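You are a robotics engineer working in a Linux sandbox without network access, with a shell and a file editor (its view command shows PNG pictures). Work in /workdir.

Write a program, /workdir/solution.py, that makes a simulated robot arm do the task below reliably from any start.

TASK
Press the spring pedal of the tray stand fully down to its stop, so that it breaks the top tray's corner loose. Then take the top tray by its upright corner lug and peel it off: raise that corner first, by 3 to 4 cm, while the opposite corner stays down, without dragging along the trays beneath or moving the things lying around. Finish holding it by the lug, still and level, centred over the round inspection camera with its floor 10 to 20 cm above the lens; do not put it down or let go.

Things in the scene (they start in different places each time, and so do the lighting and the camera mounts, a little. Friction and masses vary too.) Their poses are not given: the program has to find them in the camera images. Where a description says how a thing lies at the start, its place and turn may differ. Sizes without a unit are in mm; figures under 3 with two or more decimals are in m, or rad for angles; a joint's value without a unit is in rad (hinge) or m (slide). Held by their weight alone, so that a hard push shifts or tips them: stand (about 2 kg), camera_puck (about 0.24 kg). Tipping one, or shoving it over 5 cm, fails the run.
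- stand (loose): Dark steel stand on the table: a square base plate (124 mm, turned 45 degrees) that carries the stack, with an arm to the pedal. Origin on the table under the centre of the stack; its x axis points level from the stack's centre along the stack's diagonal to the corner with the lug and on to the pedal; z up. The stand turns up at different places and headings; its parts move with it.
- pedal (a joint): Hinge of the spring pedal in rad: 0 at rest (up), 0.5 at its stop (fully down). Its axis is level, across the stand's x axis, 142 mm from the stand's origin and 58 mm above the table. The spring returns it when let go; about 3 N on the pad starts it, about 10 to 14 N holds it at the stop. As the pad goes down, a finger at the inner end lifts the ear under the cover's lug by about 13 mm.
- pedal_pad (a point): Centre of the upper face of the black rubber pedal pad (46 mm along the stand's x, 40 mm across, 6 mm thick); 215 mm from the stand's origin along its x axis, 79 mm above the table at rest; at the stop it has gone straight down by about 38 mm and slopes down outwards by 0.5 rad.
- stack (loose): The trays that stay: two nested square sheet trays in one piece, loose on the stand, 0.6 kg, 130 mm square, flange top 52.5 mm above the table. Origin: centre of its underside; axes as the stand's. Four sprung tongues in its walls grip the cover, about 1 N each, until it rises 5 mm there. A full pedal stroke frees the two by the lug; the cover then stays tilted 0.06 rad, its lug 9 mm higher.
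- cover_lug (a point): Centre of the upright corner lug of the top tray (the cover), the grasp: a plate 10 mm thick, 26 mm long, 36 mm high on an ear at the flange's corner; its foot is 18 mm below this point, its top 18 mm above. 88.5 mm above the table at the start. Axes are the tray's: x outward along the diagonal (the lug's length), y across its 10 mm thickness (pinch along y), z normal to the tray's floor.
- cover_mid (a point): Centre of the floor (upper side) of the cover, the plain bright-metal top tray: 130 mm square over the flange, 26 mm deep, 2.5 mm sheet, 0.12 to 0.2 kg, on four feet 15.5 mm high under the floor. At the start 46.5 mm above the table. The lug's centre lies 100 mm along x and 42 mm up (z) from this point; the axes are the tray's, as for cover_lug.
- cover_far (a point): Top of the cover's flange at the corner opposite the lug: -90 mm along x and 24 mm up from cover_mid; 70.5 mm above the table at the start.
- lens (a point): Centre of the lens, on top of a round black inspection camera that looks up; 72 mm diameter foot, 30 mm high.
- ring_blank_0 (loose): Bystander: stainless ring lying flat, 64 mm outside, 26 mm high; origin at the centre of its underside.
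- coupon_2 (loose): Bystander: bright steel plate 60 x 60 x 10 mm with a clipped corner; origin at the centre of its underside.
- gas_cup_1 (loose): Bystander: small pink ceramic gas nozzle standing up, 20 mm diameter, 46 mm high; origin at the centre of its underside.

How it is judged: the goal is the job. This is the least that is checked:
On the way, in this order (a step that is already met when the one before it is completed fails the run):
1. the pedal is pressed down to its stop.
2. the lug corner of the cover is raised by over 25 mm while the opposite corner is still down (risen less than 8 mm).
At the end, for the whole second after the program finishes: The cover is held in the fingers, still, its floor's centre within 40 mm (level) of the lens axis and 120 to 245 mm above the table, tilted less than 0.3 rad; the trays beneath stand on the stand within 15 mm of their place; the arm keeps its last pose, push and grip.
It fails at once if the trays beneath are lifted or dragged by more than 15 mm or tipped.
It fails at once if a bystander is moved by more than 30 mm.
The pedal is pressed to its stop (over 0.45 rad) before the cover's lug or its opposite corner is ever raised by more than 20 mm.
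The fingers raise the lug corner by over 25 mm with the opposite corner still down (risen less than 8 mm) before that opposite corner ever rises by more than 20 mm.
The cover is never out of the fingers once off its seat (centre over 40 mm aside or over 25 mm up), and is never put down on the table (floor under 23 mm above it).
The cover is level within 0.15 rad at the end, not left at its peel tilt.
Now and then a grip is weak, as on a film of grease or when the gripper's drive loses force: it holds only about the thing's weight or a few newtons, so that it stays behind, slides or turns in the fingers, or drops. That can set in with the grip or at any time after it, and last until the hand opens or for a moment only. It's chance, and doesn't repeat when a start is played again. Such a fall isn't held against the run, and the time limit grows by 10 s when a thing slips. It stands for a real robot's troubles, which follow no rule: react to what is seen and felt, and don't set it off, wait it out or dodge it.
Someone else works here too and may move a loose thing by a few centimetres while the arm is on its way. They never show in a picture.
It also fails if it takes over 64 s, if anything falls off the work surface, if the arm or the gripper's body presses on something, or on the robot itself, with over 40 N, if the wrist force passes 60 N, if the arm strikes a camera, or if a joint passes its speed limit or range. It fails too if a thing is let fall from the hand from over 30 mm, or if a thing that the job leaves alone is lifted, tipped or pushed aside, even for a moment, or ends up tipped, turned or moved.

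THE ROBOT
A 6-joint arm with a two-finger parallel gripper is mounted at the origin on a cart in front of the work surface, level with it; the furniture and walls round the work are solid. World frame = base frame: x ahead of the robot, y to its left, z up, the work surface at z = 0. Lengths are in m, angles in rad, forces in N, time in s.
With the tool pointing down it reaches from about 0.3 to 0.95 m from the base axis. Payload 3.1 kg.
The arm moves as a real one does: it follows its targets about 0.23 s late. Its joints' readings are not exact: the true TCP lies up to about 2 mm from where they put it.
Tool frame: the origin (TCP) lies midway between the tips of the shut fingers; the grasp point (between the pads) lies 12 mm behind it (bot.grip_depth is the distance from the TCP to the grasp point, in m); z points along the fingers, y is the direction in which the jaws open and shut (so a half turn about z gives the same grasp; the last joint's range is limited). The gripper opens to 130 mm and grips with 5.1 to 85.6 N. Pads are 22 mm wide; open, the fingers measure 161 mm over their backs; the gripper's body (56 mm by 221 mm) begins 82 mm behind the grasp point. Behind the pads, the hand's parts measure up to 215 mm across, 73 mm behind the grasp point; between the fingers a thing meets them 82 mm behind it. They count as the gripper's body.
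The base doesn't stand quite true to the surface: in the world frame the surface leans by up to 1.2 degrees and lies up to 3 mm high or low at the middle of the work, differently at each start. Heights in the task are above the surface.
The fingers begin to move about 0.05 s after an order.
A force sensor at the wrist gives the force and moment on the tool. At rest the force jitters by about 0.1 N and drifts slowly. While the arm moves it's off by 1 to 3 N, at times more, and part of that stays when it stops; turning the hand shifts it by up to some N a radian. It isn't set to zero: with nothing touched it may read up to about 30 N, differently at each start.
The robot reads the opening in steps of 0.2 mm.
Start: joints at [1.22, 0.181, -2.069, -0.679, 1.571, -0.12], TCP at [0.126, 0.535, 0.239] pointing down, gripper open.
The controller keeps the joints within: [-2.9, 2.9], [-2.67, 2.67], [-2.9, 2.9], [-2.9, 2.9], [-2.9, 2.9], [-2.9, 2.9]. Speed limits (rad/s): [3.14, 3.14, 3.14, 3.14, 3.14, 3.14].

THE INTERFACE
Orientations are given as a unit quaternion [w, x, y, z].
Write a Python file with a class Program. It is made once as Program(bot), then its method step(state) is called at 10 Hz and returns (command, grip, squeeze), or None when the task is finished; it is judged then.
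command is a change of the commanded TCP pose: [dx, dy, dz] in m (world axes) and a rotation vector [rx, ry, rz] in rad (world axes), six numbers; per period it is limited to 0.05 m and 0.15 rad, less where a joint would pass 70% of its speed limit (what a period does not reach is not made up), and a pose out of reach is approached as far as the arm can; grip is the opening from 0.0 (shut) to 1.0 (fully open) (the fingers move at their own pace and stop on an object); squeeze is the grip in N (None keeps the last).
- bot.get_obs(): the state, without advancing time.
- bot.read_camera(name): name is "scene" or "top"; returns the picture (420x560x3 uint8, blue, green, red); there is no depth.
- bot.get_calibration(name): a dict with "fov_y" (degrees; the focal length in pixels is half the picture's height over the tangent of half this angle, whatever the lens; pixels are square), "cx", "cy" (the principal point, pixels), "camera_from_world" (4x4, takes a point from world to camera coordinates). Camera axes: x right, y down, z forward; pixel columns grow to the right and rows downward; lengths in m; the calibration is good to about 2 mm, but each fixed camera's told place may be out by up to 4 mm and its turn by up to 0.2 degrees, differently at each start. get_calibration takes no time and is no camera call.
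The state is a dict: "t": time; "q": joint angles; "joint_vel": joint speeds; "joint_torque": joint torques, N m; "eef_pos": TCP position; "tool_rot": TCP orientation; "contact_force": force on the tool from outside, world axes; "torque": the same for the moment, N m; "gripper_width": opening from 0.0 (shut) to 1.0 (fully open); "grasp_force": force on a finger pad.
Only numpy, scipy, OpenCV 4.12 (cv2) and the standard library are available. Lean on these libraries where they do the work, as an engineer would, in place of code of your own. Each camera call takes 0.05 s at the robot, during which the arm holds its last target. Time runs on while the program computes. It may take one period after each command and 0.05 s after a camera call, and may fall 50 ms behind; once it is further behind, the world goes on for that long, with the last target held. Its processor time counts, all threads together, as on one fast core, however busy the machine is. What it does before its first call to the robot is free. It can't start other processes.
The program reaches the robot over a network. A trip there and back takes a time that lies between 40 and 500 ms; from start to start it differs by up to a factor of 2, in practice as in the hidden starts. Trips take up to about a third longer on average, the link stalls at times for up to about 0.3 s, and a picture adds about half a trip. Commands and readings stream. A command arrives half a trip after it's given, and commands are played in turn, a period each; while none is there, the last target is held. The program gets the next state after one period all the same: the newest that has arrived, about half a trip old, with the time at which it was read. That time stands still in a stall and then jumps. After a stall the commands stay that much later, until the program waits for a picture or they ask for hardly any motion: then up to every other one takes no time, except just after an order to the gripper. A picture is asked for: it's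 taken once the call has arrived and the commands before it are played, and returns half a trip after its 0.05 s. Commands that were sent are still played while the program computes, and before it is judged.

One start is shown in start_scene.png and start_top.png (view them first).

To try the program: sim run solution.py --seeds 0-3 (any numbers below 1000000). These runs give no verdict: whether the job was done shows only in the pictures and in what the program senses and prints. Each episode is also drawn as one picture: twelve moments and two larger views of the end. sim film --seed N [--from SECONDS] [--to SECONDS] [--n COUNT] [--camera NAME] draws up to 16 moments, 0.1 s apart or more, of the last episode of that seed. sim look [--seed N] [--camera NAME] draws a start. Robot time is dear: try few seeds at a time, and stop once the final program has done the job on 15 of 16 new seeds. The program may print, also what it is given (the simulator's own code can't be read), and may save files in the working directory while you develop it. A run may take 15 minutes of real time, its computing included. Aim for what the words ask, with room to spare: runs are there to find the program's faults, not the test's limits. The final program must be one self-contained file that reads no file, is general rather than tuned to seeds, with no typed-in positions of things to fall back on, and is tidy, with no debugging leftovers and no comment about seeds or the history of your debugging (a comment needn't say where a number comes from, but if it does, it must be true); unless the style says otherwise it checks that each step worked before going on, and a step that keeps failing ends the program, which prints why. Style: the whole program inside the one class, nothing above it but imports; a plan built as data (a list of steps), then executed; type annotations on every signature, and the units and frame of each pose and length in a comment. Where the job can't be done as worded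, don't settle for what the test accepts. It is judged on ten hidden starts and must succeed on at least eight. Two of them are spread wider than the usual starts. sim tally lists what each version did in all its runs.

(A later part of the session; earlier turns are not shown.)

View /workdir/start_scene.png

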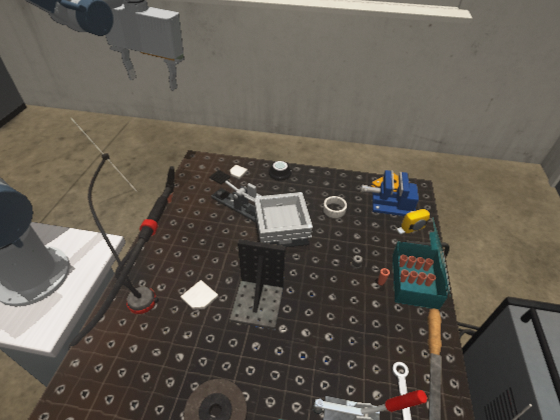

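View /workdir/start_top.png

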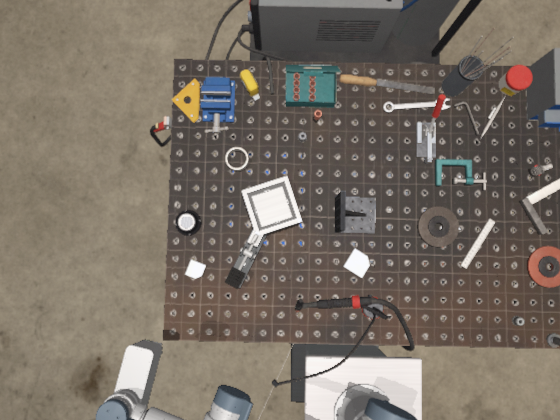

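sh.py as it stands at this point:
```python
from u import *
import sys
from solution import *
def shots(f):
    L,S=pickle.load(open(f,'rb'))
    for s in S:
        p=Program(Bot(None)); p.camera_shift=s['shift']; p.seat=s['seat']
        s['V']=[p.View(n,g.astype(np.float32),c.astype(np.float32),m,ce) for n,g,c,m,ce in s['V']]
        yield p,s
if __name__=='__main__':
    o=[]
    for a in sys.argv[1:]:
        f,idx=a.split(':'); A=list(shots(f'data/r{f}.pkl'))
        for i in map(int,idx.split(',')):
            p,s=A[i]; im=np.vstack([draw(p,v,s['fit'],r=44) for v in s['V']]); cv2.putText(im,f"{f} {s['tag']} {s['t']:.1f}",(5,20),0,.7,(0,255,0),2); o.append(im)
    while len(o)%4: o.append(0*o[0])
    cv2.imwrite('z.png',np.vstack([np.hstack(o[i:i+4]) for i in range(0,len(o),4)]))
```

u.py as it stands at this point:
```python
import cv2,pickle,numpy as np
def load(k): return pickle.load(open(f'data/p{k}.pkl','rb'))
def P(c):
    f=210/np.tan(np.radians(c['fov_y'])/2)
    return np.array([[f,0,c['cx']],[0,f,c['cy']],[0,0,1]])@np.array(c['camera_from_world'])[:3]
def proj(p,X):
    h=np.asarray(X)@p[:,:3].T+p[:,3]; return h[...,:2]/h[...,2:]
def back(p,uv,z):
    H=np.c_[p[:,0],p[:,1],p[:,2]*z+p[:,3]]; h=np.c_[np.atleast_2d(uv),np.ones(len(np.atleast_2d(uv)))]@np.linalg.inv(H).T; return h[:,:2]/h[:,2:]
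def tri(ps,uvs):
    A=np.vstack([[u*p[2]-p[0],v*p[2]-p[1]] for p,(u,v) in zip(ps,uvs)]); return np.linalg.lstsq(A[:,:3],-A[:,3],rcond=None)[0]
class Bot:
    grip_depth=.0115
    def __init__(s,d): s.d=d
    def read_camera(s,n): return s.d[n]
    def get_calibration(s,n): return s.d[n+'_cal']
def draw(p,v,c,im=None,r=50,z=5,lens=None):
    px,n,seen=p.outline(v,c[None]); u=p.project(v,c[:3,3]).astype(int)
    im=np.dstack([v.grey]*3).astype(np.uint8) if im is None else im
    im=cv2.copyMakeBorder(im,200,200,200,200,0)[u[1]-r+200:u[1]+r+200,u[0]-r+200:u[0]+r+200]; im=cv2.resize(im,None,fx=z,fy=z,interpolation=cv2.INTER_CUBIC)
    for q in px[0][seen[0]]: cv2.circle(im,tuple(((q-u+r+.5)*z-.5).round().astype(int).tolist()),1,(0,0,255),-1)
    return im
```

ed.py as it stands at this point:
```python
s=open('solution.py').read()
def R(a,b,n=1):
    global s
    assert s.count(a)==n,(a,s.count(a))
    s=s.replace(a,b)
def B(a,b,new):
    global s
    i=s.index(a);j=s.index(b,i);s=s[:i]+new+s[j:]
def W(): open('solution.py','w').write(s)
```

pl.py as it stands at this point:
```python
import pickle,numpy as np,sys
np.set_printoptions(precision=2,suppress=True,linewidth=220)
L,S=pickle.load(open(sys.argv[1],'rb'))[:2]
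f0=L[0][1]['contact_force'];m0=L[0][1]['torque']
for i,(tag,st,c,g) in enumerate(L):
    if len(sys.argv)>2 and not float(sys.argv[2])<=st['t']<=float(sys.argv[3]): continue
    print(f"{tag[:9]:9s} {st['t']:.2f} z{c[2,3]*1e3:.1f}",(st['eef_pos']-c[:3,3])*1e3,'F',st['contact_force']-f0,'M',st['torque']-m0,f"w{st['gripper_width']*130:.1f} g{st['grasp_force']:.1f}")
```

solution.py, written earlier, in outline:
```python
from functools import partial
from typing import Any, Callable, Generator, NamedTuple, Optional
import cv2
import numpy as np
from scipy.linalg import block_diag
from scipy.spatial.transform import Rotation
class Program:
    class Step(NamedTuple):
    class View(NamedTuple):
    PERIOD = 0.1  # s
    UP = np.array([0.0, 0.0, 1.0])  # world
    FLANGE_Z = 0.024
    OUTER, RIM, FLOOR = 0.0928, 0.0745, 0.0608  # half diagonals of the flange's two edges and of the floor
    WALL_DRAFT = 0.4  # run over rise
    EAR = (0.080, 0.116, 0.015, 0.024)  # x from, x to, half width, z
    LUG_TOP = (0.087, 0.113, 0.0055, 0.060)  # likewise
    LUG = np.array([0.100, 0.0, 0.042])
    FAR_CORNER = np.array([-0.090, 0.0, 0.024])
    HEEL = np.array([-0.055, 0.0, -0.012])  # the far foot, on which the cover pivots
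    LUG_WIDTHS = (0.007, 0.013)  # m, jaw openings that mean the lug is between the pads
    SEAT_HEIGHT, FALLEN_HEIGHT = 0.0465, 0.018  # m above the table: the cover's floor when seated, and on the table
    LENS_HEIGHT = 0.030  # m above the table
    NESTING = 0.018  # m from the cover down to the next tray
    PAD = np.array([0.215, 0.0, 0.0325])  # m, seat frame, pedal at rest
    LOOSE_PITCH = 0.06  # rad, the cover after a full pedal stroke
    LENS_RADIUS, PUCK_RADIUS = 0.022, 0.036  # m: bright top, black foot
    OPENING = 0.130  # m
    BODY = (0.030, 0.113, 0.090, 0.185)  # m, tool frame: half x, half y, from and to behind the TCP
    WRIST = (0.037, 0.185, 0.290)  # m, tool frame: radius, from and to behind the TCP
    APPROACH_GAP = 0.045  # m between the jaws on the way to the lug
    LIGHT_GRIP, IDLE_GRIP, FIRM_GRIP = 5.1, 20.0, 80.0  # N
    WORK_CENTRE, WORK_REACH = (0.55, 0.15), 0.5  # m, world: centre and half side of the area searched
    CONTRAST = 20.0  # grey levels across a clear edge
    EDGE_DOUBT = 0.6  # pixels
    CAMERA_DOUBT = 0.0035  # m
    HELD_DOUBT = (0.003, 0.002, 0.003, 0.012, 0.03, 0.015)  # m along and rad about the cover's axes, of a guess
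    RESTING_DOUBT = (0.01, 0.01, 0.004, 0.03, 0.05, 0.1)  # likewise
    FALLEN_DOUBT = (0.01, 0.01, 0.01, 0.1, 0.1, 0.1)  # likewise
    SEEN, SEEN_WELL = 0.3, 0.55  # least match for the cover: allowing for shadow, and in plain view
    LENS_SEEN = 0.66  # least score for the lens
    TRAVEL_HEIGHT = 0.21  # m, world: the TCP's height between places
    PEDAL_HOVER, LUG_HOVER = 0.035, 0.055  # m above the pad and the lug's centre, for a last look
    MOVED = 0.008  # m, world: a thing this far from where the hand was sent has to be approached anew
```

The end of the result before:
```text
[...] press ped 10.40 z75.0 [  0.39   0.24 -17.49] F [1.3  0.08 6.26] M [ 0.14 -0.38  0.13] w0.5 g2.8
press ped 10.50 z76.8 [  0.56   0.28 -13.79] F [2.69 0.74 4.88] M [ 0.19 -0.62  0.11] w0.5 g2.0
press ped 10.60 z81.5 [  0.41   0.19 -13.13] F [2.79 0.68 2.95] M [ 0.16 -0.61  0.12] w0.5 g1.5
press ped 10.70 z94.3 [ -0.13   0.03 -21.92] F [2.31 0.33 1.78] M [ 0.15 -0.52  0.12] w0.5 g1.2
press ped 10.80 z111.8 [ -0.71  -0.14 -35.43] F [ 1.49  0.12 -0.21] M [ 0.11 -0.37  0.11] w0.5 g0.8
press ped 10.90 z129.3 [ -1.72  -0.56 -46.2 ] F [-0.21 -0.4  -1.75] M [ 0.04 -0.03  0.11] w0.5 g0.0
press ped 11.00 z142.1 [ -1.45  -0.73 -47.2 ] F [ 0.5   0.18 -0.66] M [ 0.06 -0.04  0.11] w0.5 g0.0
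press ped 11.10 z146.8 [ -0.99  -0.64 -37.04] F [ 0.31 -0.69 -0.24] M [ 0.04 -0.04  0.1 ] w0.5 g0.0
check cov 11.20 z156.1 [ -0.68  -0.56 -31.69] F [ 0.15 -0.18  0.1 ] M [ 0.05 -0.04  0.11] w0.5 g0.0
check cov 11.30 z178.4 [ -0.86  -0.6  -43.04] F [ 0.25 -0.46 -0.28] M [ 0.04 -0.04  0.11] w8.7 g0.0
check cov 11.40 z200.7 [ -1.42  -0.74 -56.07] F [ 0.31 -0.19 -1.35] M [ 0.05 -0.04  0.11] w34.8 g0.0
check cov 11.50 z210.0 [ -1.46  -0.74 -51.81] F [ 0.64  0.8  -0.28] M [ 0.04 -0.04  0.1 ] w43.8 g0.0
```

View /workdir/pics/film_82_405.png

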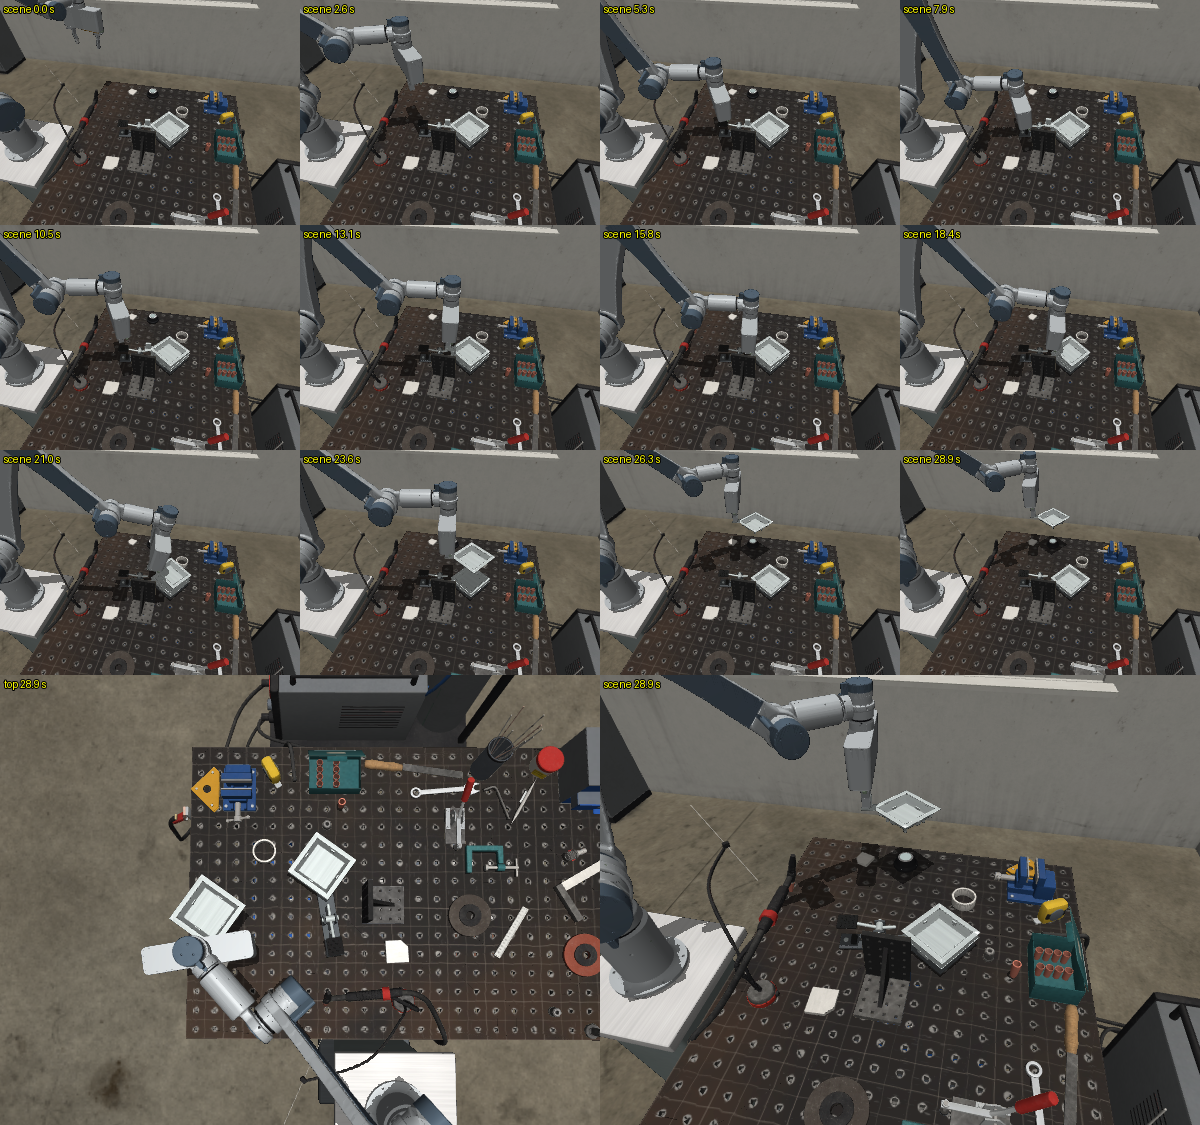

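```bash
cd /workdir; cat > a8.py <<'E'
from sh import *
import glob
from scipy.spatial import cKDTree
L,S=pickle.load(open('data/r172.pkl','rb')); seat=S[2]['seat']; print(seat[:3,3],np.degrees(Program.heading(seat))%360)
T=[c for t,st,c,g in L if 9.5<st['t']<9.7][0]; print(T.round(3), Program.place(T,[[.028,.11,-.094],[-.028,.11,-.094],[.028,-.11,-.094],[-.028,-.11,-.094]]).round(3))
seg=lambda a,b,n=40:np.linspace(a,b,n)
plate=np.vstack([seg((.483,y,z),(.59,y,z)) for y in(.075,.095) for z in (.148,.12,.09,.06)])
torch=np.vstack([seg((.315,.19,.24),(.317,.15,.21)),seg((.317,.15,.21),(.319,0,.2))])
goose=np.vstack([seg((.124,.24,.204),(.17,.15,.2)),seg((.17,.15,.2),(.27,0,.1)),seg((.2,.21,.2),(.04,.28,.2))])
p=Program(Bot(None))
def boxd(T,pts,lo,hi):
    q=p.place(np.linalg.inv(T),pts); return np.linalg.norm(np.maximum(np.maximum(lo-q,q-hi),0),axis=1).min()
def clear(x,y,h,phi,lean):
    s=p.pose((x,y,.0465),(0,0,h)); pad=p.place(s,p.PAD); out=np.full(5,1.)
    lug=p.place(s,[[a,b,.074] for a in(.087,.113) for b in (-.005,.005)])
    for dz in np.arange(-.036,.15,.02):
        T=p.pose(pad+[0,0,dz],(0,0,phi-np.pi/2))@p.pose(turn=(-lean,0,0))   # z up along the hand, leaning to +y
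        lo,hi=np.array([-.028,-.111,.085]),np.array([.028,.111,.19])
        w=p.place(T,(0,0,.255)); az=np.arctan2(w[1],w[0])-np.arcsin(.066/np.hypot(*w[:2])); t=np.array([-np.sin(az),np.cos(az),0]); l=np.cross(t,T[:3,2]); l/=np.linalg.norm(l)
        arm=np.vstack([seg(w,w-.19*l,10),seg(w-.19*l,w-.19*l-.1*t,6)]); rr=np.r_[[.035]*10,[.05]*6]
        f=lambda O:(cKDTree(O).query(arm)[0]-rr).min()
        out=np.minimum(out,[boxd(T,plate,lo,hi),boxd(T,torch,lo,hi)-.013,boxd(T,lug,lo,hi),f(torch)-.013,min(f(goose),boxd(T,goose,lo,hi))-.005])
    return out
seats=[(.64,.176,186),(.657,.193,173),(.603,.198,191),(.593,.21,182),(.597,.225,188),(.57,.227,178),(.539,.215,162),(.545,.224,152),(.529,.246,163),(.549,.246,175),(.527,.284,175),(.556,.261,177),(.547,.35,190),(.604,.225,152),(seat[0,3],seat[1,3],np.degrees(p.heading(seat))%360)]
wide=[(.62,.19,200),(.56,.24,198),(.52,.22,170),(.51,.27,190),(.66,.17,195),(.52,.2,145)]
for name,rule in [(f'world{a}',lambda h,a=a:np.radians(a)) for a in (90,105,120,135)]+[(f'stand{a}',lambda h,a=a:h-np.radians(a)) for a in (90,70,55)]:
    for lean in (0,.3,.45,.6):
        r=[np.array([clear(x,y,np.radians(h),rule(np.radians(h)),lean) for x,y,h in Q]).min(0)*1e3 for Q in (seats,wide)]
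        print(name,lean,r[0].round(),r[1].round())
E
python a8.py
```

```text
[0.63650729 0.19008799 0.0471881 ] 189.4138102920079
[[ 0.866  0.5   -0.     0.424]
 [ 0.5   -0.866 -0.     0.155]
 [-0.     0.    -1.     0.05 ]
 [ 0.     0.     0.     1.   ]] [[0.503 0.074 0.144]
 [0.455 0.045 0.144]
 [0.393 0.264 0.144]
 [0.345 0.236 0.144]]
world90 0 [ 17. -13.  60.   5.  42.] [  3. -13.  53.  17.  43.]
world90 0.3 [ 29. -13.  65.   9.  62.] [  3. -13.  60.  14.  59.]
world90 0.45 [33. -2. 71. 14. 63.] [  3. -13.  66.   3.  64.]
world90 0.6 [43. -0. 72. 15. 65.] [ 10. -11.  66.   4.  64.]
world105 0 [  7. -13.  44.   5.  42.] [  0. -13.  35.  17.  43.]
world105 0.3 [13. -3. 54.  2. 44.] [  0. -13.  49.   6.  43.]
world105 0.45 [24.  1. 64.  3. 42.] [  2. -13.  61. -10.  38.]
world105 0.6 [41.  9. 76. -5. 34.] [ 13.  -9.  74. -15.  31.]
world120 0 [ 0.  9. 23.  5. 42.] [  0. -13.  13.  17.  43.]
world120 0.3 [ 8.  9. 43. -5. 25.] [  0. -13.  40.   2.  26.]
world120 0.45 [26.  9. 58. -5. 14.] [  4. -13.  58. -22.   6.]
world120 0.6 [45.  9. 75. -4.  3.] [ 16. -13.  75. -27. -10.]
world135 0 [  0. -10.   8.   5.  42.] [  0. -13.   8.  17.  43.]
world135 0.3 [  9. -10.  40.  -9.  10.] [  0. -13.  41.   4.  12.]
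world135 0.45 [ 27. -10.  58. -12. -13.] [  6. -13.  59. -23. -15.]
world135 0.6 [ 47. -10.  75.   5. -37.] [ 18. -13.  75. -37. -44.]
stand90 0 [ 17. -13.  74.   5.  42.] [  0. -13.  74.  17.  43.]
stand90 0.3 [ 20. -13.  75.   5.  49.] [  0. -13.  75.   5.  39.]
stand90 0.45 [29. -4. 75.  7. 48.] [  2. -13.  75. -13.  27.]
stand90 0.6 [41. -2. 76. 16. 43.] [ 13. -10.  76. -15.  19.]
stand70 0 [  0. -13.  67.   5.  42.] [  0. -13.  67.  17.  43.]
stand70 0.3 [ 8. -3. 70. -5. 24.] [  0. -13.  70.   3.  16.]
stand70 0.45 [25.  1. 74. -4. 12.] [  5. -13.  74. -23. -10.]
stand70 0.6 [44.  8. 79. -3.  1.] [ 17. -13.  79. -30. -30.]
stand55 0 [  0. -11.  53.   5.  42.] [  0. -13.  53.  17.  43.]
stand55 0.3 [  9. -11.  60.  -9.  10.] [  0. -13.  60.   5.   6.]
stand55 0.45 [ 27. -11.  68. -11. -12.] [  6. -13.  68. -20. -18.]
stand55 0.6 [ 47. -11.  77.  -6. -35.] [ 19. -13.  77. -37. -53.]
```

```bash
cd /workdir; cat > a9.py <<'E'
from u import *
d=load(3); pt,ps=P(d['top_cal']),P(d['scene_cal'])
pts=np.array([(.315,.19,.24),(.317,.15,.21),(.319,.05,.203),(.319,0,.2),(.124,.24,.204)])
o=[]
for n,p,(x,y) in(('top',pt,(250,270)),('scene',ps,(70,130))):
    im=cv2.resize(cv2.convertScaleAbs(d[n][y:y+140,x:x+140],alpha=1.8),None,fx=6,fy=6,interpolation=cv2.INTER_CUBIC)
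    for q in proj(p,pts): cv2.circle(im,tuple(((q-(x,y)+.5)*6).astype(int).tolist()),4,(0,255,0),-1)
    o.append(im)
cv2.imwrite('z.png',np.hstack(o))
E
python a9.py
```

View /workdir/z.png

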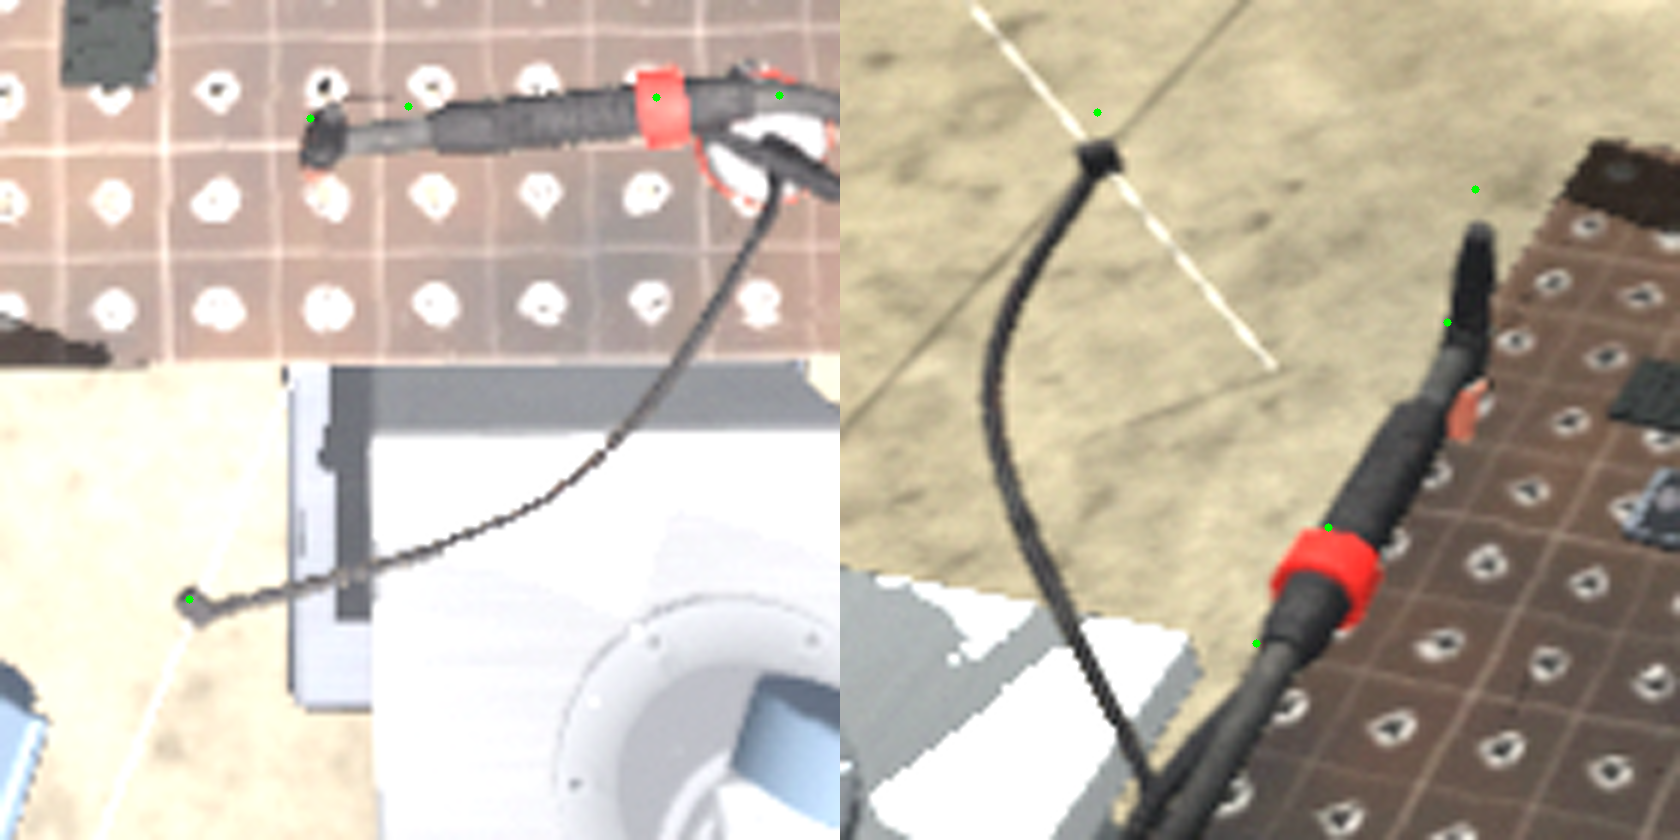

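```bash
cd /workdir; python - <<'E'
s=open('a8.py').read()
s=s[:s.index('for name,rule')]
s=s.replace("torch=np.vstack([seg((.315,.19,.24),(.317,.15,.21)),seg((.317,.15,.21),(.319,0,.2))])","torch=np.vstack([seg((.305,.184,.15),(.311,.184,.224),12),seg((.306,.184,.187),(.319,0,.192))])")
s=s.replace("def clear(x,y,h,phi,lean)","def clear(x,y,h,phi,lean,fw)").replace("turn=(-lean,0,0))","turn=(-lean,fw,0))")
s+='''
R=[]
for a in (90,100,110,120):
  for lean in (0,.15,.3,.45):
    for fw in (0,.15,.3,.45):
        r=[np.array([clear(x,y,np.radians(h),np.radians(a),lean,fw) for x,y,h in Q]).min(0)*1e3 for Q in (seats,wide)]
        R.append((r[0].min(),a,lean,fw,r[0].round(),r[1].round()))
for r in sorted(R,key=lambda r:-r[0])[:14]: print(*r[1:])
'''
open('a10.py','w').write(s)
E
python a10.py
```

```text
[0.63650729 0.19008799 0.0471881 ] 189.4138102920079
[[ 0.866  0.5   -0.     0.424]
 [ 0.5   -0.866 -0.     0.155]
 [-0.     0.    -1.     0.05 ]
 [ 0.     0.     0.     1.   ]] [[0.503 0.074 0.144]
 [0.455 0.045 0.144]
 [0.393 0.264 0.144]
 [0.345 0.236 0.144]]
120 0.45 0.3 [24. 39. 37. 33. 71.] [ 2.  4. 37. 24. 70.]
120 0.45 0.45 [ 26.  51.  24.  46. 102.] [ 0. 20. 24. 40. 94.]
110 0.45 0.15 [19. 26. 49. 29. 60.] [  1. -13.  49.  17.  63.]
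120 0.45 0.15 [24. 27. 49. 18. 46.] [  3. -12.  50.   8.  46.]
110 0.45 0.3 [17. 43. 37. 41. 90.] [ 0. -4. 38. 34. 84.]
110 0.45 0.45 [ 17.  59.  24.  56. 124.] [  0.  12.  24.  51. 108.]
100 0.45 0.15 [15. 17. 52. 37. 77.] [  0. -13.  50.  29.  74.]
110 0.45 0 [24. 10. 62. 13. 33.] [  3. -13.  59.   1.  27.]
90 0.45 0.15 [17. 10. 56. 44. 94.] [  0. -13.  53.  39.  80.]
100 0.45 0.3 [  9.  32.  38.  52. 110.] [  0. -11.  37.  47.  96.]
110 0.3 0 [ 9.  9. 50. 16. 37.] [  0. -13.  45.  17.  39.]
120 0.45 0 [26. 16. 58.  8. 14.] [  4. -13.  58.  -6.   6.]
120 0.3 0 [ 8. 16. 43. 11. 25.] [  0. -13.  40.  14.  26.]
120 0.3 0.45 [  7.  53.  12.  55. 114.] [  0.  17.  13.  49. 102.]
```

```bash
cd /workdir; python - <<'E'
from ed import *
R('''    APPROACH_GAP =''','''    TIP = np.array([0.011, -0.010, 0.0])  # m, tool frame: the corner of the shut fingers that meets the pad
    APPROACH_GAP =''')
R('''    PEDAL_HOVER,''','''    # The hand's heading, lean to its left and lean ahead (rad, world) on the pedal, in the order tried. Leaning
    # keeps its wide body and the forearm away from the tall fixtures on the robot's right.
    PRESS_ATTITUDES = ((0.52, 0.45, 0.30), (0.10, 0.52, 0.15), (0.60, 0.45, 0.45))
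    PEDAL_HOVER,''')
R('''        self.press_yaw = 0.0  # rad, world: the hand's heading on the pedal
''','''        self.failed_presses = 0
''')
B("        # The hand's long body lies","        yield from self.travel(self.over_pad","")
B('''        """TCP pose (world) at a height (m) above the pedal''','    def at_lug','''        """TCP pose (world) with the fingers' corner a height (m) above the pedal pad's resting place."""
        yaw, left, ahead = self.PRESS_ATTITUDES[self.failed_presses % len(self.PRESS_ATTITUDES)]
        spot = self.pose(self.place(self.seat, self.PAD) + height * self.UP, yaw * self.UP)  # world
        return spot @ self.pose(turn=(-left, ahead, 0.0)) @ self.pose(turn=(np.pi, 0.0, 0.0)) @ self.pose(-self.TIP)

    def above_pad(self) -> float:
        """Measured height (m) of the fingers' corner above the pedal pad's resting place."""
        return float(self.place(self.tcp(), self.TIP)[2] - self.place(self.seat, self.PAD)[2])

''')
R('''        yield from self.move(self.over_pad(0.07), 0.2)
        return reason''','''        yield from self.move(self.over_pad(0.07 if reason is None else 0.16), 0.2)
        self.failed_presses += reason is not None
        return reason''')
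B('        free = touch = None','    def check_loose','''        free = touch = None  # m above the pad: the fingers just before and after the first touch
        for depth in [*np.arange(0.012, -0.0201, -0.002), *[-0.020] * 6]:  # m from the pad's rest height
            yield self.over_pad(depth)
            push = (self.force() - rest)[2]  # N
            if push > 1.5 * self.BUMP:
                return "something other than the pedal is in the way"
            if push < 1.8:
                free, touch = self.above_pad(), None
            elif touch is None:
                touch = self.above_pad()
        if free is None or touch is None:
            return "the pad was not felt"
        self.correct_height(np.clip((free + touch) / 2, -0.008, 0.008))
        finger_share = self.state["grasp_force"] / push  # of the push, while only the pad is touched

        depth = -0.029  # m from the pad's rest height: short of the stop
        reason = yield from self.move(self.over_pad(depth), 0.02, watch=partial(self.bumped, rest, 2 * self.BUMP))
        if reason:
            return reason
        yield from self.settle(0.005)
        at_stop = min((self.force() - rest)[2] + 6.0, 20.0)  # N: more than the spring alone can give
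        stamp = self.state["t"]
        while (self.force() - rest)[2] < at_stop:
            if depth < -0.050:
                return "the pedal's stop was not felt"
            if self.state["t"] > stamp:  # creep on only while the readings are fresh
                stamp, depth = self.state["t"], depth - 0.0003
            yield self.over_pad(depth)
        yield from self.hold(0.3)
        push, stroke = (self.force() - rest)[2], -self.above_pad()  # N, m
        if stroke < 0.031 or self.state["grasp_force"] < 0.7 * finger_share * push:
            return f"the hand was held up after {stroke * 1e3:.0f} mm by something other than the pedal's stop"
        print(f"Pedal at its stop: {stroke * 1e3:.0f} mm down, {push:.0f} N on the pad.")
        return None

''')
W()
E
python mkdev.py; sim run dev.py --seeds 405 | tee o.txt; python pl.py $(grep -o '/workdir/data/r[0-9]*.pkl' o.txt) 6 14 | cut -c1-130; sim film --seed 405 --from 4 --to 14 --n 6
```

```text
seed 405: ran (34.89 s, 2.26 s of it while the program computed)
  peaks (forces smoothed over 0.04 s; joint_speed as a share of its limit): {'wrist_N': 18.88, 'joint_speed': 0.26}
  printed:
    /workdir/data/r172.pkl
    Pedal at its stop: 40 mm down, 17 N on the pad.
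    Peeled: the lug corner rose by 34 mm, the far one by -10 mm.
    Holding the cover 141 mm over the lens, 5 mm from the aim, tilted 0.008 rad.
    survey@0.0 Lt0.92/687 reach pedal@0.4 [m0.95 p-0.003 lug-0 far0 d0.1] Lt0.92/0 Ls0.87/3 press pedal@4.9 dz-2.8 check cover loose@15.7 [m0.95 p0.060 lug9 far-2 d3.3] Lt0.92/0 Ls0.40/49 grasp lug@18.5 [m1.00 p0.055 lug8 far-2 d0.2] Lt0.92/0 Ls0.41/60 peel@22.8 [m0.85 p0.235 lug34 far-10 d2.9] Lt0.92/0 Ls0.45/28 try lift@25.6 [m0.86 p0.239 lug53 far8 d0.8] Lt0.92/0 Ls0.43/54 lift@27.2 [m1.00 p0.012 lug124 far122 d1.3] Lt0.92/0 Ls0.42/6 carry@29.7 [m0.95 p0.019 lug127 far123 d2.9] Lt0.40/60 Ls0.91/3
seed 405 drawn, picture: /workdir/pics/film_84_405.png
1 run
press ped 6.01 z97.1 [-0.36  0.06  7.71] F [ 0.34 -0.28 -0.59] M [ 0.85 -0.09  0.11] w0.5 g0.0
press ped 6.11 z95.1 [-0.18  0.01  6.78] F [ 0.32 -0.35 -0.29] M [ 0.85 -0.09  0.13] w0.5 g0.0
press ped 6.21 z93.1 [-0.08  0.    6.41] F [ 0.19 -0.37 -0.08] M [ 0.84 -0.09  0.12] w0.5 g0.0
press ped 6.31 z91.1 [-0.03 -0.01  6.25] F [ 0.35 -0.51 -0.67] M [ 0.83 -0.09  0.12] w0.5 g0.0
press ped 6.41 z89.1 [-0.04 -0.01  6.18] F [ 0.33 -0.3  -0.51] M [ 0.84 -0.1   0.12] w0.5 g0.0
press ped 6.51 z87.1 [-0.03 -0.01  6.15] F [ 0.47 -0.19 -0.6 ] M [ 0.84 -0.09  0.11] w0.5 g0.0
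press ped 6.61 z85.1 [-0.04 -0.01  6.14] F [ 0.3  -0.08 -0.42] M [ 0.84 -0.09  0.12] w0.5 g0.0
press ped 6.71 z83.1 [-0.04 -0.02  6.12] F [ 0.11 -0.14 -0.09] M [ 0.85 -0.08  0.12] w0.5 g0.0
press ped 6.80 z81.1 [-0.05 -0.02  6.28] F [ 0.38 -0.42 -0.23] M [ 0.84 -0.09  0.11] w0.5 g0.0
press ped 6.91 z79.1 [-0.04 -0.02  6.12] F [ 0.21 -0.06  0.06] M [ 0.84 -0.09  0.12] w0.5 g0.0
press ped 7.01 z77.1 [ 0.07 -0.05  6.28] F [-1.28 -0.28  2.66] M [ 0.56  0.22 -0.03] w0.5 g1.4
press ped 7.11 z75.1 [-0.24 -0.12  6.15] F [-2.69 -0.14  2.88] M [ 0.47  0.42 -0.16] w0.5 g1.7
press ped 7.21 z73.1 [-0.49 -0.11  6.03] F [-3.52 -0.62  3.34] M [ 0.32  0.64 -0.24] w0.5 g2.1
press ped 7.31 z71.1 [-0.71 -0.1   5.93] F [-4.9  -1.14  4.85] M [ 0.14  0.9  -0.38] w0.5 g2.6
press ped 7.41 z69.1 [-0.9  -0.11  5.83] F [-5.36 -1.52  4.42] M [ 0.05  1.05 -0.45] w0.5 g2.9
press ped 7.51 z67.1 [-1.11 -0.14  5.74] F [-5.74 -1.66  4.84] M [-0.01  1.17 -0.51] w0.5 g3.1
press ped 7.61 z67.1 [-1.25 -0.14  3.68] F [-6.02 -1.85  5.05] M [-0.01  1.15 -0.5 ] w0.5 g3.3
press ped 7.70 z67.1 [-0.98  0.03  2.05] F [-5.47 -1.86  4.95] M [ 0.03  1.03 -0.43] w0.5 g3.3
press ped 7.80 z67.1 [-1.02  0.02  0.71] F [-5.76 -2.04  5.29] M [ 0.02  1.07 -0.45] w0.5 g3.4
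press ped 7.91 z67.1 [-1.06  0.03  0.02] F [-5.78 -2.07  5.05] M [-0.01  1.08 -0.47] w0.5 g3.4
press ped 8.01 z67.1 [-1.06  0.03 -0.23] F [-5.71 -1.81  5.34] M [-0.02  1.1  -0.48] w0.5 g3.4
press ped 8.11 z67.1 [-1.08  0.03 -0.36] F [-5.9  -1.82  5.23] M [-0.02  1.1  -0.48] w0.5 g3.4
press ped 8.21 z66.8 [-1.07  0.03 -0.1 ] F [-5.78 -1.71  5.1 ] M [-0.03  1.1  -0.48] w0.5 g3.4
press ped 8.31 z66.0 [-1.08  0.03  0.71] F [-5.84 -1.78  5.16] M [-0.03  1.11 -0.48] w0.5 g3.4
press ped 8.40 z64.7 [-1.09  0.03  1.9 ] F [-5.87 -1.81  5.2 ] M [-0.04  1.12 -0.49] w0.5 g3.5
press ped 8.51 z63.0 [-1.1   0.03  3.09] F [-5.96 -1.67  5.41] M [-0.05  1.13 -0.5 ] w0.5 g3.5
press ped 8.61 z61.2 [-1.11  0.02  4.1 ] F [-6.04 -1.99  5.67] M [-0.06  1.17 -0.51] w0.5 g3.6
press ped 8.71 z59.4 [-1.14  0.01  4.7 ] F [-6.25 -2.02  5.36] M [-0.1   1.17 -0.52] w0.5 g3.7
press ped 8.81 z57.7 [-1.15  0.01  4.82] F [-6.1 -2.1  5.8] M [-0.09  1.19 -0.52] w0.5 g3.8
press ped 8.91 z56.4 [-1.13  0.01  4.47] F [-6.12 -1.96  5.4 ] M [-0.12  1.17 -0.52] w0.5 g3.9
press ped 9.01 z55.6 [-1.09  0.01  3.65] F [-6.21 -2.12  6.06] M [-0.13  1.16 -0.5 ] w0.5 g4.0
press ped 9.11 z55.3 [-1.02  0.04  2.44] F [-5.14 -1.81  5.69] M [-0.04  0.96 -0.42] w0.5 g3.7
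press ped 9.21 z55.3 [-0.88  0.1   1.28] F [-5.44 -2.04  5.76] M [-0.09  1.   -0.42] w0.5 g3.9
press ped 9.31 z55.3 [-0.81  0.12  0.51] F [-5.33 -2.03  6.1 ] M [-0.13  1.01 -0.43] w0.5 g4.0
press ped 9.41 z55.3 [-0.78  0.12  0.1 ] F [-5.19 -1.97  6.15] M [-0.13  1.   -0.43] w0.5 g4.0
press ped 9.51 z55.3 [-0.78  0.13 -0.1 ] F [-5.35 -1.9   6.07] M [-0.14  1.01 -0.43] w0.5 g4.1
press ped 9.61 z55.0 [-0.76  0.13  0.14] F [-5.3  -1.84  6.15] M [-0.14  0.99 -0.43] w0.5 g4.1
press ped 9.71 z54.7 [-0.77  0.13  0.41] F [-5.42 -1.86  6.14] M [-0.15  1.01 -0.43] w0.5 g4.1
press ped 9.81 z54.4 [-0.76  0.13  0.58] F [-5.33 -1.72  6.17] M [-0.15  1.   -0.44] w0.5 g4.1
press ped 9.91 z54.1 [-0.74  0.12  0.68] F [-5.44 -1.76  6.04] M [-0.14  1.   -0.43] w0.5 g4.1
press ped 10.01 z53.8 [-0.72  0.14  0.72] F [-5.25 -1.85  6.24] M [-0.14  0.99 -0.42] w0.5 g4.1
press ped 10.10 z53.5 [-0.69  0.13  0.78] F [-5.2  -1.94  6.17] M [-0.14  0.98 -0.41] w0.5 g4.1
press ped 10.21 z53.2 [-0.68  0.13  0.76] F [-5.07 -1.96  6.27] M [-0.15  0.98 -0.42] w0.5 g4.1
press ped 10.31 z52.9 [-0.63  0.14  0.79] F [-5.19 -1.78  6.45] M [-0.14  0.97 -0.42] w0.5 g4.1
press ped 10.41 z52.6 [-0.61  0.14  0.8 ] F [-5.08 -1.94  6.38] M [-0.15  0.96 -0.39] w0.5 g4.1
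press ped 10.51 z52.3 [-0.59  0.14  0.82] F [-4.96 -1.86  6.59] M [-0.13  0.95 -0.4 ] w0.5 g4.2
press ped 10.61 z52.0 [-0.55  0.14  0.84] F [-4.86 -1.62  6.35] M [-0.13  0.95 -0.4 ] w0.5 g4.2
press ped 10.71 z51.7 [-0.51  0.15  0.86] F [-4.83 -1.74  6.23] M [-0.13  0.94 -0.39] w0.5 g4.2
press ped 10.81 z51.4 [-0.49  0.15  0.88] F [-5.02 -1.88  6.26] M [-0.14  0.94 -0.39] w0.5 g4.2
press ped 10.91 z51.1 [-0.46  0.15  0.9 ] F [-4.79 -1.92  6.56] M [-0.14  0.91 -0.38] w0.5 g4.2
press ped 11.01 z50.8 [-0.43  0.15  0.92] F [-4.69 -1.82  6.63] M [-0.14  0.91 -0.38] w0.5 g4.2
press ped 11.11 z50.5 [-0.41  0.16  0.93] F [-4.58 -1.8   6.68] M [-0.14  0.9  -0.38] w0.5 g4.2
press ped 11.21 z50.2 [-0.37  0.17  0.96] F [-4.53 -1.82  6.89] M [-0.15  0.89 -0.37] w0.5 g4.2
press ped 11.31 z49.9 [-0.33  0.17  0.98] F [-4.45 -1.92  6.66] M [-0.15  0.88 -0.37] w0.5 g4.2
press ped 11.41 z49.6 [-0.3   0.18  1.  ] F [-4.29 -1.69  6.7 ] M [-0.15  0.87 -0.36] w0.5 g4.3
press ped 11.51 z49.3 [-0.26  0.17  1.02] F [-4.26 -1.49  6.89] M [-0.15  0.86 -0.36] w0.5 g4.3
press ped 11.61 z49.0 [-0.22  0.18  1.04] F [-4.29 -1.56  6.92] M [-0.15  0.84 -0.34] w0.5 g4.3
press ped 11.70 z48.7 [-0.2   0.19  1.08] F [-4.27 -1.42  6.83] M [-0.16  0.83 -0.34] w0.5 g4.3
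press ped 11.81 z48.4 [-0.14  0.19  1.08] F [-4.14 -1.35  6.86] M [-0.15  0.82 -0.34] w0.5 g4.3
press ped 11.91 z48.1 [-0.09  0.21  1.11] F [-4.21 -1.38  6.88] M [-0.15  0.81 -0.33] w0.5 g4.3
press ped 12.01 z47.8 [-0.07  0.21  1.13] F [-4.26 -1.47  7.  ] M [-0.16  0.79 -0.32] w0.5 g4.3
press ped 12.10 z47.5 [-0.04  0.2   1.16] F [-4.23 -1.48  6.81] M [-0.15  0.77 -0.32] w0.5 g4.3
press ped 12.21 z47.2 [0.02 0.21 1.17] F [-4.05 -1.48  7.12] M [-0.15  0.77 -0.3 ] w0.5 g4.3
press ped 12.31 z46.9 [0.07 0.22 1.2 ] F [-4.01 -1.41  7.03] M [-0.15  0.75 -0.29] w0.5 g4.3
press ped 12.41 z46.6 [0.11 0.23 1.23] F [-3.96 -1.54  7.2 ] M [-0.16  0.74 -0.29] w0.5 g4.3
press ped 12.51 z46.3 [0.15 0.23 1.24] F [-3.79 -1.63  7.28] M [-0.15  0.72 -0.28] w0.5 g4.3
press ped 12.61 z46.0 [0.2  0.23 1.28] F [-3.87 -1.5   7.21] M [-0.15  0.71 -0.27] w0.5 g4.3
press ped 12.71 z45.7 [0.24 0.23 1.3 ] F [-4.04 -1.73  7.37] M [-0.15  0.7  -0.25] w0.5 g4.3
press ped 12.81 z45.4 [0.28 0.24 1.32] F [-3.74 -1.56  7.39] M [-0.14  0.68 -0.25] w0.5 g4.4
press ped 12.91 z45.1 [0.33 0.24 1.36] F [-3.52 -1.57  7.5 ] M [-0.14  0.68 -0.25] w0.5 g4.4
press ped 13.01 z44.8 [0.39 0.25 1.38] F [-3.43 -1.55  7.82] M [-0.14  0.66 -0.25] w0.5 g4.4
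press ped 13.11 z44.5 [0.42 0.26 1.4 ] F [-3.18 -1.53  7.95] M [-0.14  0.65 -0.24] w0.5 g4.4
press ped 13.21 z44.2 [0.47 0.27 1.43] F [-3.42 -1.32  7.61] M [-0.15  0.63 -0.22] w0.5 g4.4
press ped 13.31 z43.9 [0.53 0.27 1.46] F [-3.33 -1.29  7.7 ] M [-0.16  0.61 -0.22] w0.5 g4.4
press ped 13.41 z43.6 [0.58 0.28 1.49] F [-3.08 -1.23  7.77] M [-0.16  0.59 -0.22] w0.5 g4.4
press ped 13.51 z43.3 [0.63 0.29 1.52] F [-3.14 -1.17  7.65] M [-0.16  0.58 -0.21] w0.5 g4.4
press ped 13.61 z43.0 [0.69 0.28 1.57] F [-3.34 -1.14  8.61] M [-0.24  0.64 -0.24] w0.5 g4.8
press ped 13.71 z42.7 [0.76 0.29 1.69] F [-4.02 -1.22 10.23] M [-0.4   0.8  -0.32] w0.5 g5.8
press ped 13.81 z42.4 [0.81 0.29 1.93] F [-4.59 -0.97 10.79] M [-0.46  0.89 -0.38] w0.5 g6.1
press ped 13.91 z42.1 [0.88 0.27 2.15] F [-5.49 -0.88 12.33] M [-0.55  1.06 -0.47] w0.5 g7.0
picture: /workdir/pics/part_3_405.png
```

```bash
cd /workdir; sed -i 's/depth = -0.029 /depth = -0.030 /; s/stroke < 0.031/stroke < 0.032/' solution.py; python mkdev.py; rm -f o.txt; for s in 317 321 305 300; do sim run dev.py --seeds $s >> o.txt & done; wait; cat o.txt | cut -c1-260; cat > a11.py <<'E'
import pickle,sys,numpy as np
from solution import *
for f in sys.argv[1:]:
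    L,S=pickle.load(open(f,'rb')); Pp=[(st,c) for t,st,c,g in L if t=='press pedal']
    i=int(np.argmax([st['grasp_force'] for st,c in Pp])); st,c=Pp[i]; s0=Pp[3][0]
    T=Rotation.from_quat(np.roll(st['tool_rot'],-1)); F=st['contact_force']-s0['contact_force']; M=st['torque']-s0['torque']
    r=T.apply([.011,-.01,.22]); print(f,'err',((st['eef_pos']-c[:3,3])*1e3).round(1),'F',F.round(1),'Mres',(M-np.cross(r,F)).round(2),'g',round(st['grasp_force'],1),'q',st['q'].round(2))
E
python a11.py $(grep -o '/workdir/data/r[0-9]*.pkl' o.txt) data/r172.pkl
```

View /workdir/pics/part_3_405.png

```text
seed 317: ran (32.06 s, 1.38 s of it while the program computed)
  peaks (forces smoothed over 0.04 s; joint_speed as a share of its limit): {'wrist_N': 21.46, 'joint_speed': 0.26}; upsets: ['camera_puck was moved 32 mm at 3.9 s']
  printed:
    /workdir/data/r5470.pkl
    Pedal at its stop: 38 mm down, 19 N on the pad.
    Peeled: the lug corner rose by 36 mm, the far one by -8 mm.
    Holding the cover 140 mm over the lens, 1 mm from the aim, tilted 0.005 rad.
    survey@0.0 Lt0.92/616 reach pedal@0.4 [m0.95 p0.002 lug0 far-0 d0.0] Lt0.92/32 Ls0.86/32 press pedal@4.6 dz0.7 check cover loose@13.9 [m0.93 p0.068 lug10 far-3 d2.2] Lt0.93/0 Ls0.42/52 grasp lug@16.7 [m0.97 p0.069 lug10 far-3 d0.1] Lt0.93/0 Ls0.42/26 peel@
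seed 321: ran (33.08 s, 2.16 s of it while the program computed)
  peaks (forces smoothed over 0.04 s; joint_speed as a share of its limit): {'wrist_N': 19.36, 'joint_speed': 0.23}
  printed:
    /workdir/data/r5696.pkl
    Pedal at its stop: 39 mm down, 18 N on the pad.
    Peeled: the lug corner rose by 35 mm, the far one by -9 mm.
    Holding the cover 140 mm over the lens, 6 mm from the aim, tilted 0.011 rad.
    survey@0.0 Lt0.91/718 reach pedal@0.4 [m0.91 p-0.002 lug-0 far0 d0.1] Lt0.91/0 Ls0.83/4 press pedal@4.9 dz-0.8 check cover loose@14.7 [m0.91 p0.060 lug9 far-2 d3.0] Lt0.91/0 Ls0.83/4 grasp lug@17.5 [m0.97 p0.063 lug10 far-2 d0.1] Lt0.91/0 Ls0.83/4 peel@21.
seed 305: ran (31.27 s, 1.57 s of it while the program computed)
  peaks (forces smoothed over 0.04 s; joint_speed as a share of its limit): {'wrist_N': 20.8, 'joint_speed': 0.23}; upsets: ['camera_puck was moved 32 mm at 2.3 s']
  printed:
    /workdir/data/r6083.pkl
    Pedal at its stop: 41 mm down, 19 N on the pad.
    Peeled: the lug corner rose by 34 mm, the far one by -10 mm.
    Holding the cover 141 mm over the lens, 6 mm from the aim, tilted 0.009 rad.
    survey@0.0 Lt0.92/636 reach pedal@0.3 [m0.93 p0.000 lug0 far0 d0.1] Lt0.91/30 Ls0.85/37 press pedal@3.8 dz-1.5 check cover loose@14.2 [m0.95 p0.062 lug9 far-2 d2.9] Lt0.49/4 Ls0.85/8 grasp lug@17.1 [m0.97 p0.063 lug9 far-2 d0.1] Lt0.60/6 Ls0.85/2 peel@20.9
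seed 317 drawn, picture: /workdir/pics/film_87_317.png
1 run
seed 321 drawn, picture: /workdir/pics/film_85_321.png
1 run
seed 300: ran (32.02 s, 1.82 s of it while the program computed)
  peaks (forces smoothed over 0.04 s; joint_speed as a share of its limit): {'wrist_N': 20.72, 'joint_speed': 0.2}; upsets: ['camera_puck was moved 15 mm at 11.6 s']
  printed:
    /workdir/data/r8889.pkl
    Pedal at its stop: 40 mm down, 19 N on the pad.
    Peeled: the lug corner rose by 35 mm, the far one by -10 mm.
    Holding the cover 141 mm over the lens, 5 mm from the aim, tilted 0.011 rad.
    survey@0.0 Lt0.92/661 reach pedal@0.4 [m0.93 p-0.001 lug-0 far0 d0.1] Lt0.92/0 Ls0.86/3 press pedal@4.3 dz1.0 check cover loose@14.1 [m0.96 p0.056 lug9 far-2 d3.2] Lt0.92/15 Ls0.86/16 grasp lug@17.1 [m0.96 p0.058 lug9 far-2 d0.1] Lt0.92/0 Ls0.86/3 peel@21.
seed 305 drawn, picture: /workdir/pics/film_88_305.png
1 run
seed 300 drawn, picture: /workdir/pics/film_86_300.png
1 run
/workdir/data/r5470.pkl err [0.4 0.5 1.5] F [-9.9  0.1 18.4] Mres [-0.05  0.02 -0.02] g 10.9 q [ 0.43  0.52 -2.37 -1.05  1.09 -0.03]
/workdir/data/r5696.pkl err [ 1.5 -0.  -8.8] F [-6.7 -0.4 17.9] Mres [ 0.04  0.05 -0.04] g 9.6 q [ 0.55  0.48 -2.39 -0.97  1.14  0.11]
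/workdir/data/r6083.pkl err [ 1.1  0.4 -3.6] F [-5.8 -2.3 19.5] Mres [ 0.01  0.08 -0.06] g 10.1 q [ 0.79  0.47 -2.28 -0.76  1.23  0.35]
/workdir/data/r8889.pkl err [ 0.2  0.6 -3.9] F [-8.  -2.  18.6] Mres [-0.06 -0.09 -0.03] g 10.1 q [ 0.74  0.48 -2.3  -0.8   1.21  0.3 ]
data/r172.pkl err [ 1.1  0.2 -3.2] F [-8.4  0.7 16.9] Mres [-0.08 -0.06  0.03] g 9.4 q [ 0.43  0.53 -2.38 -1.07  1.09 -0.02]
```

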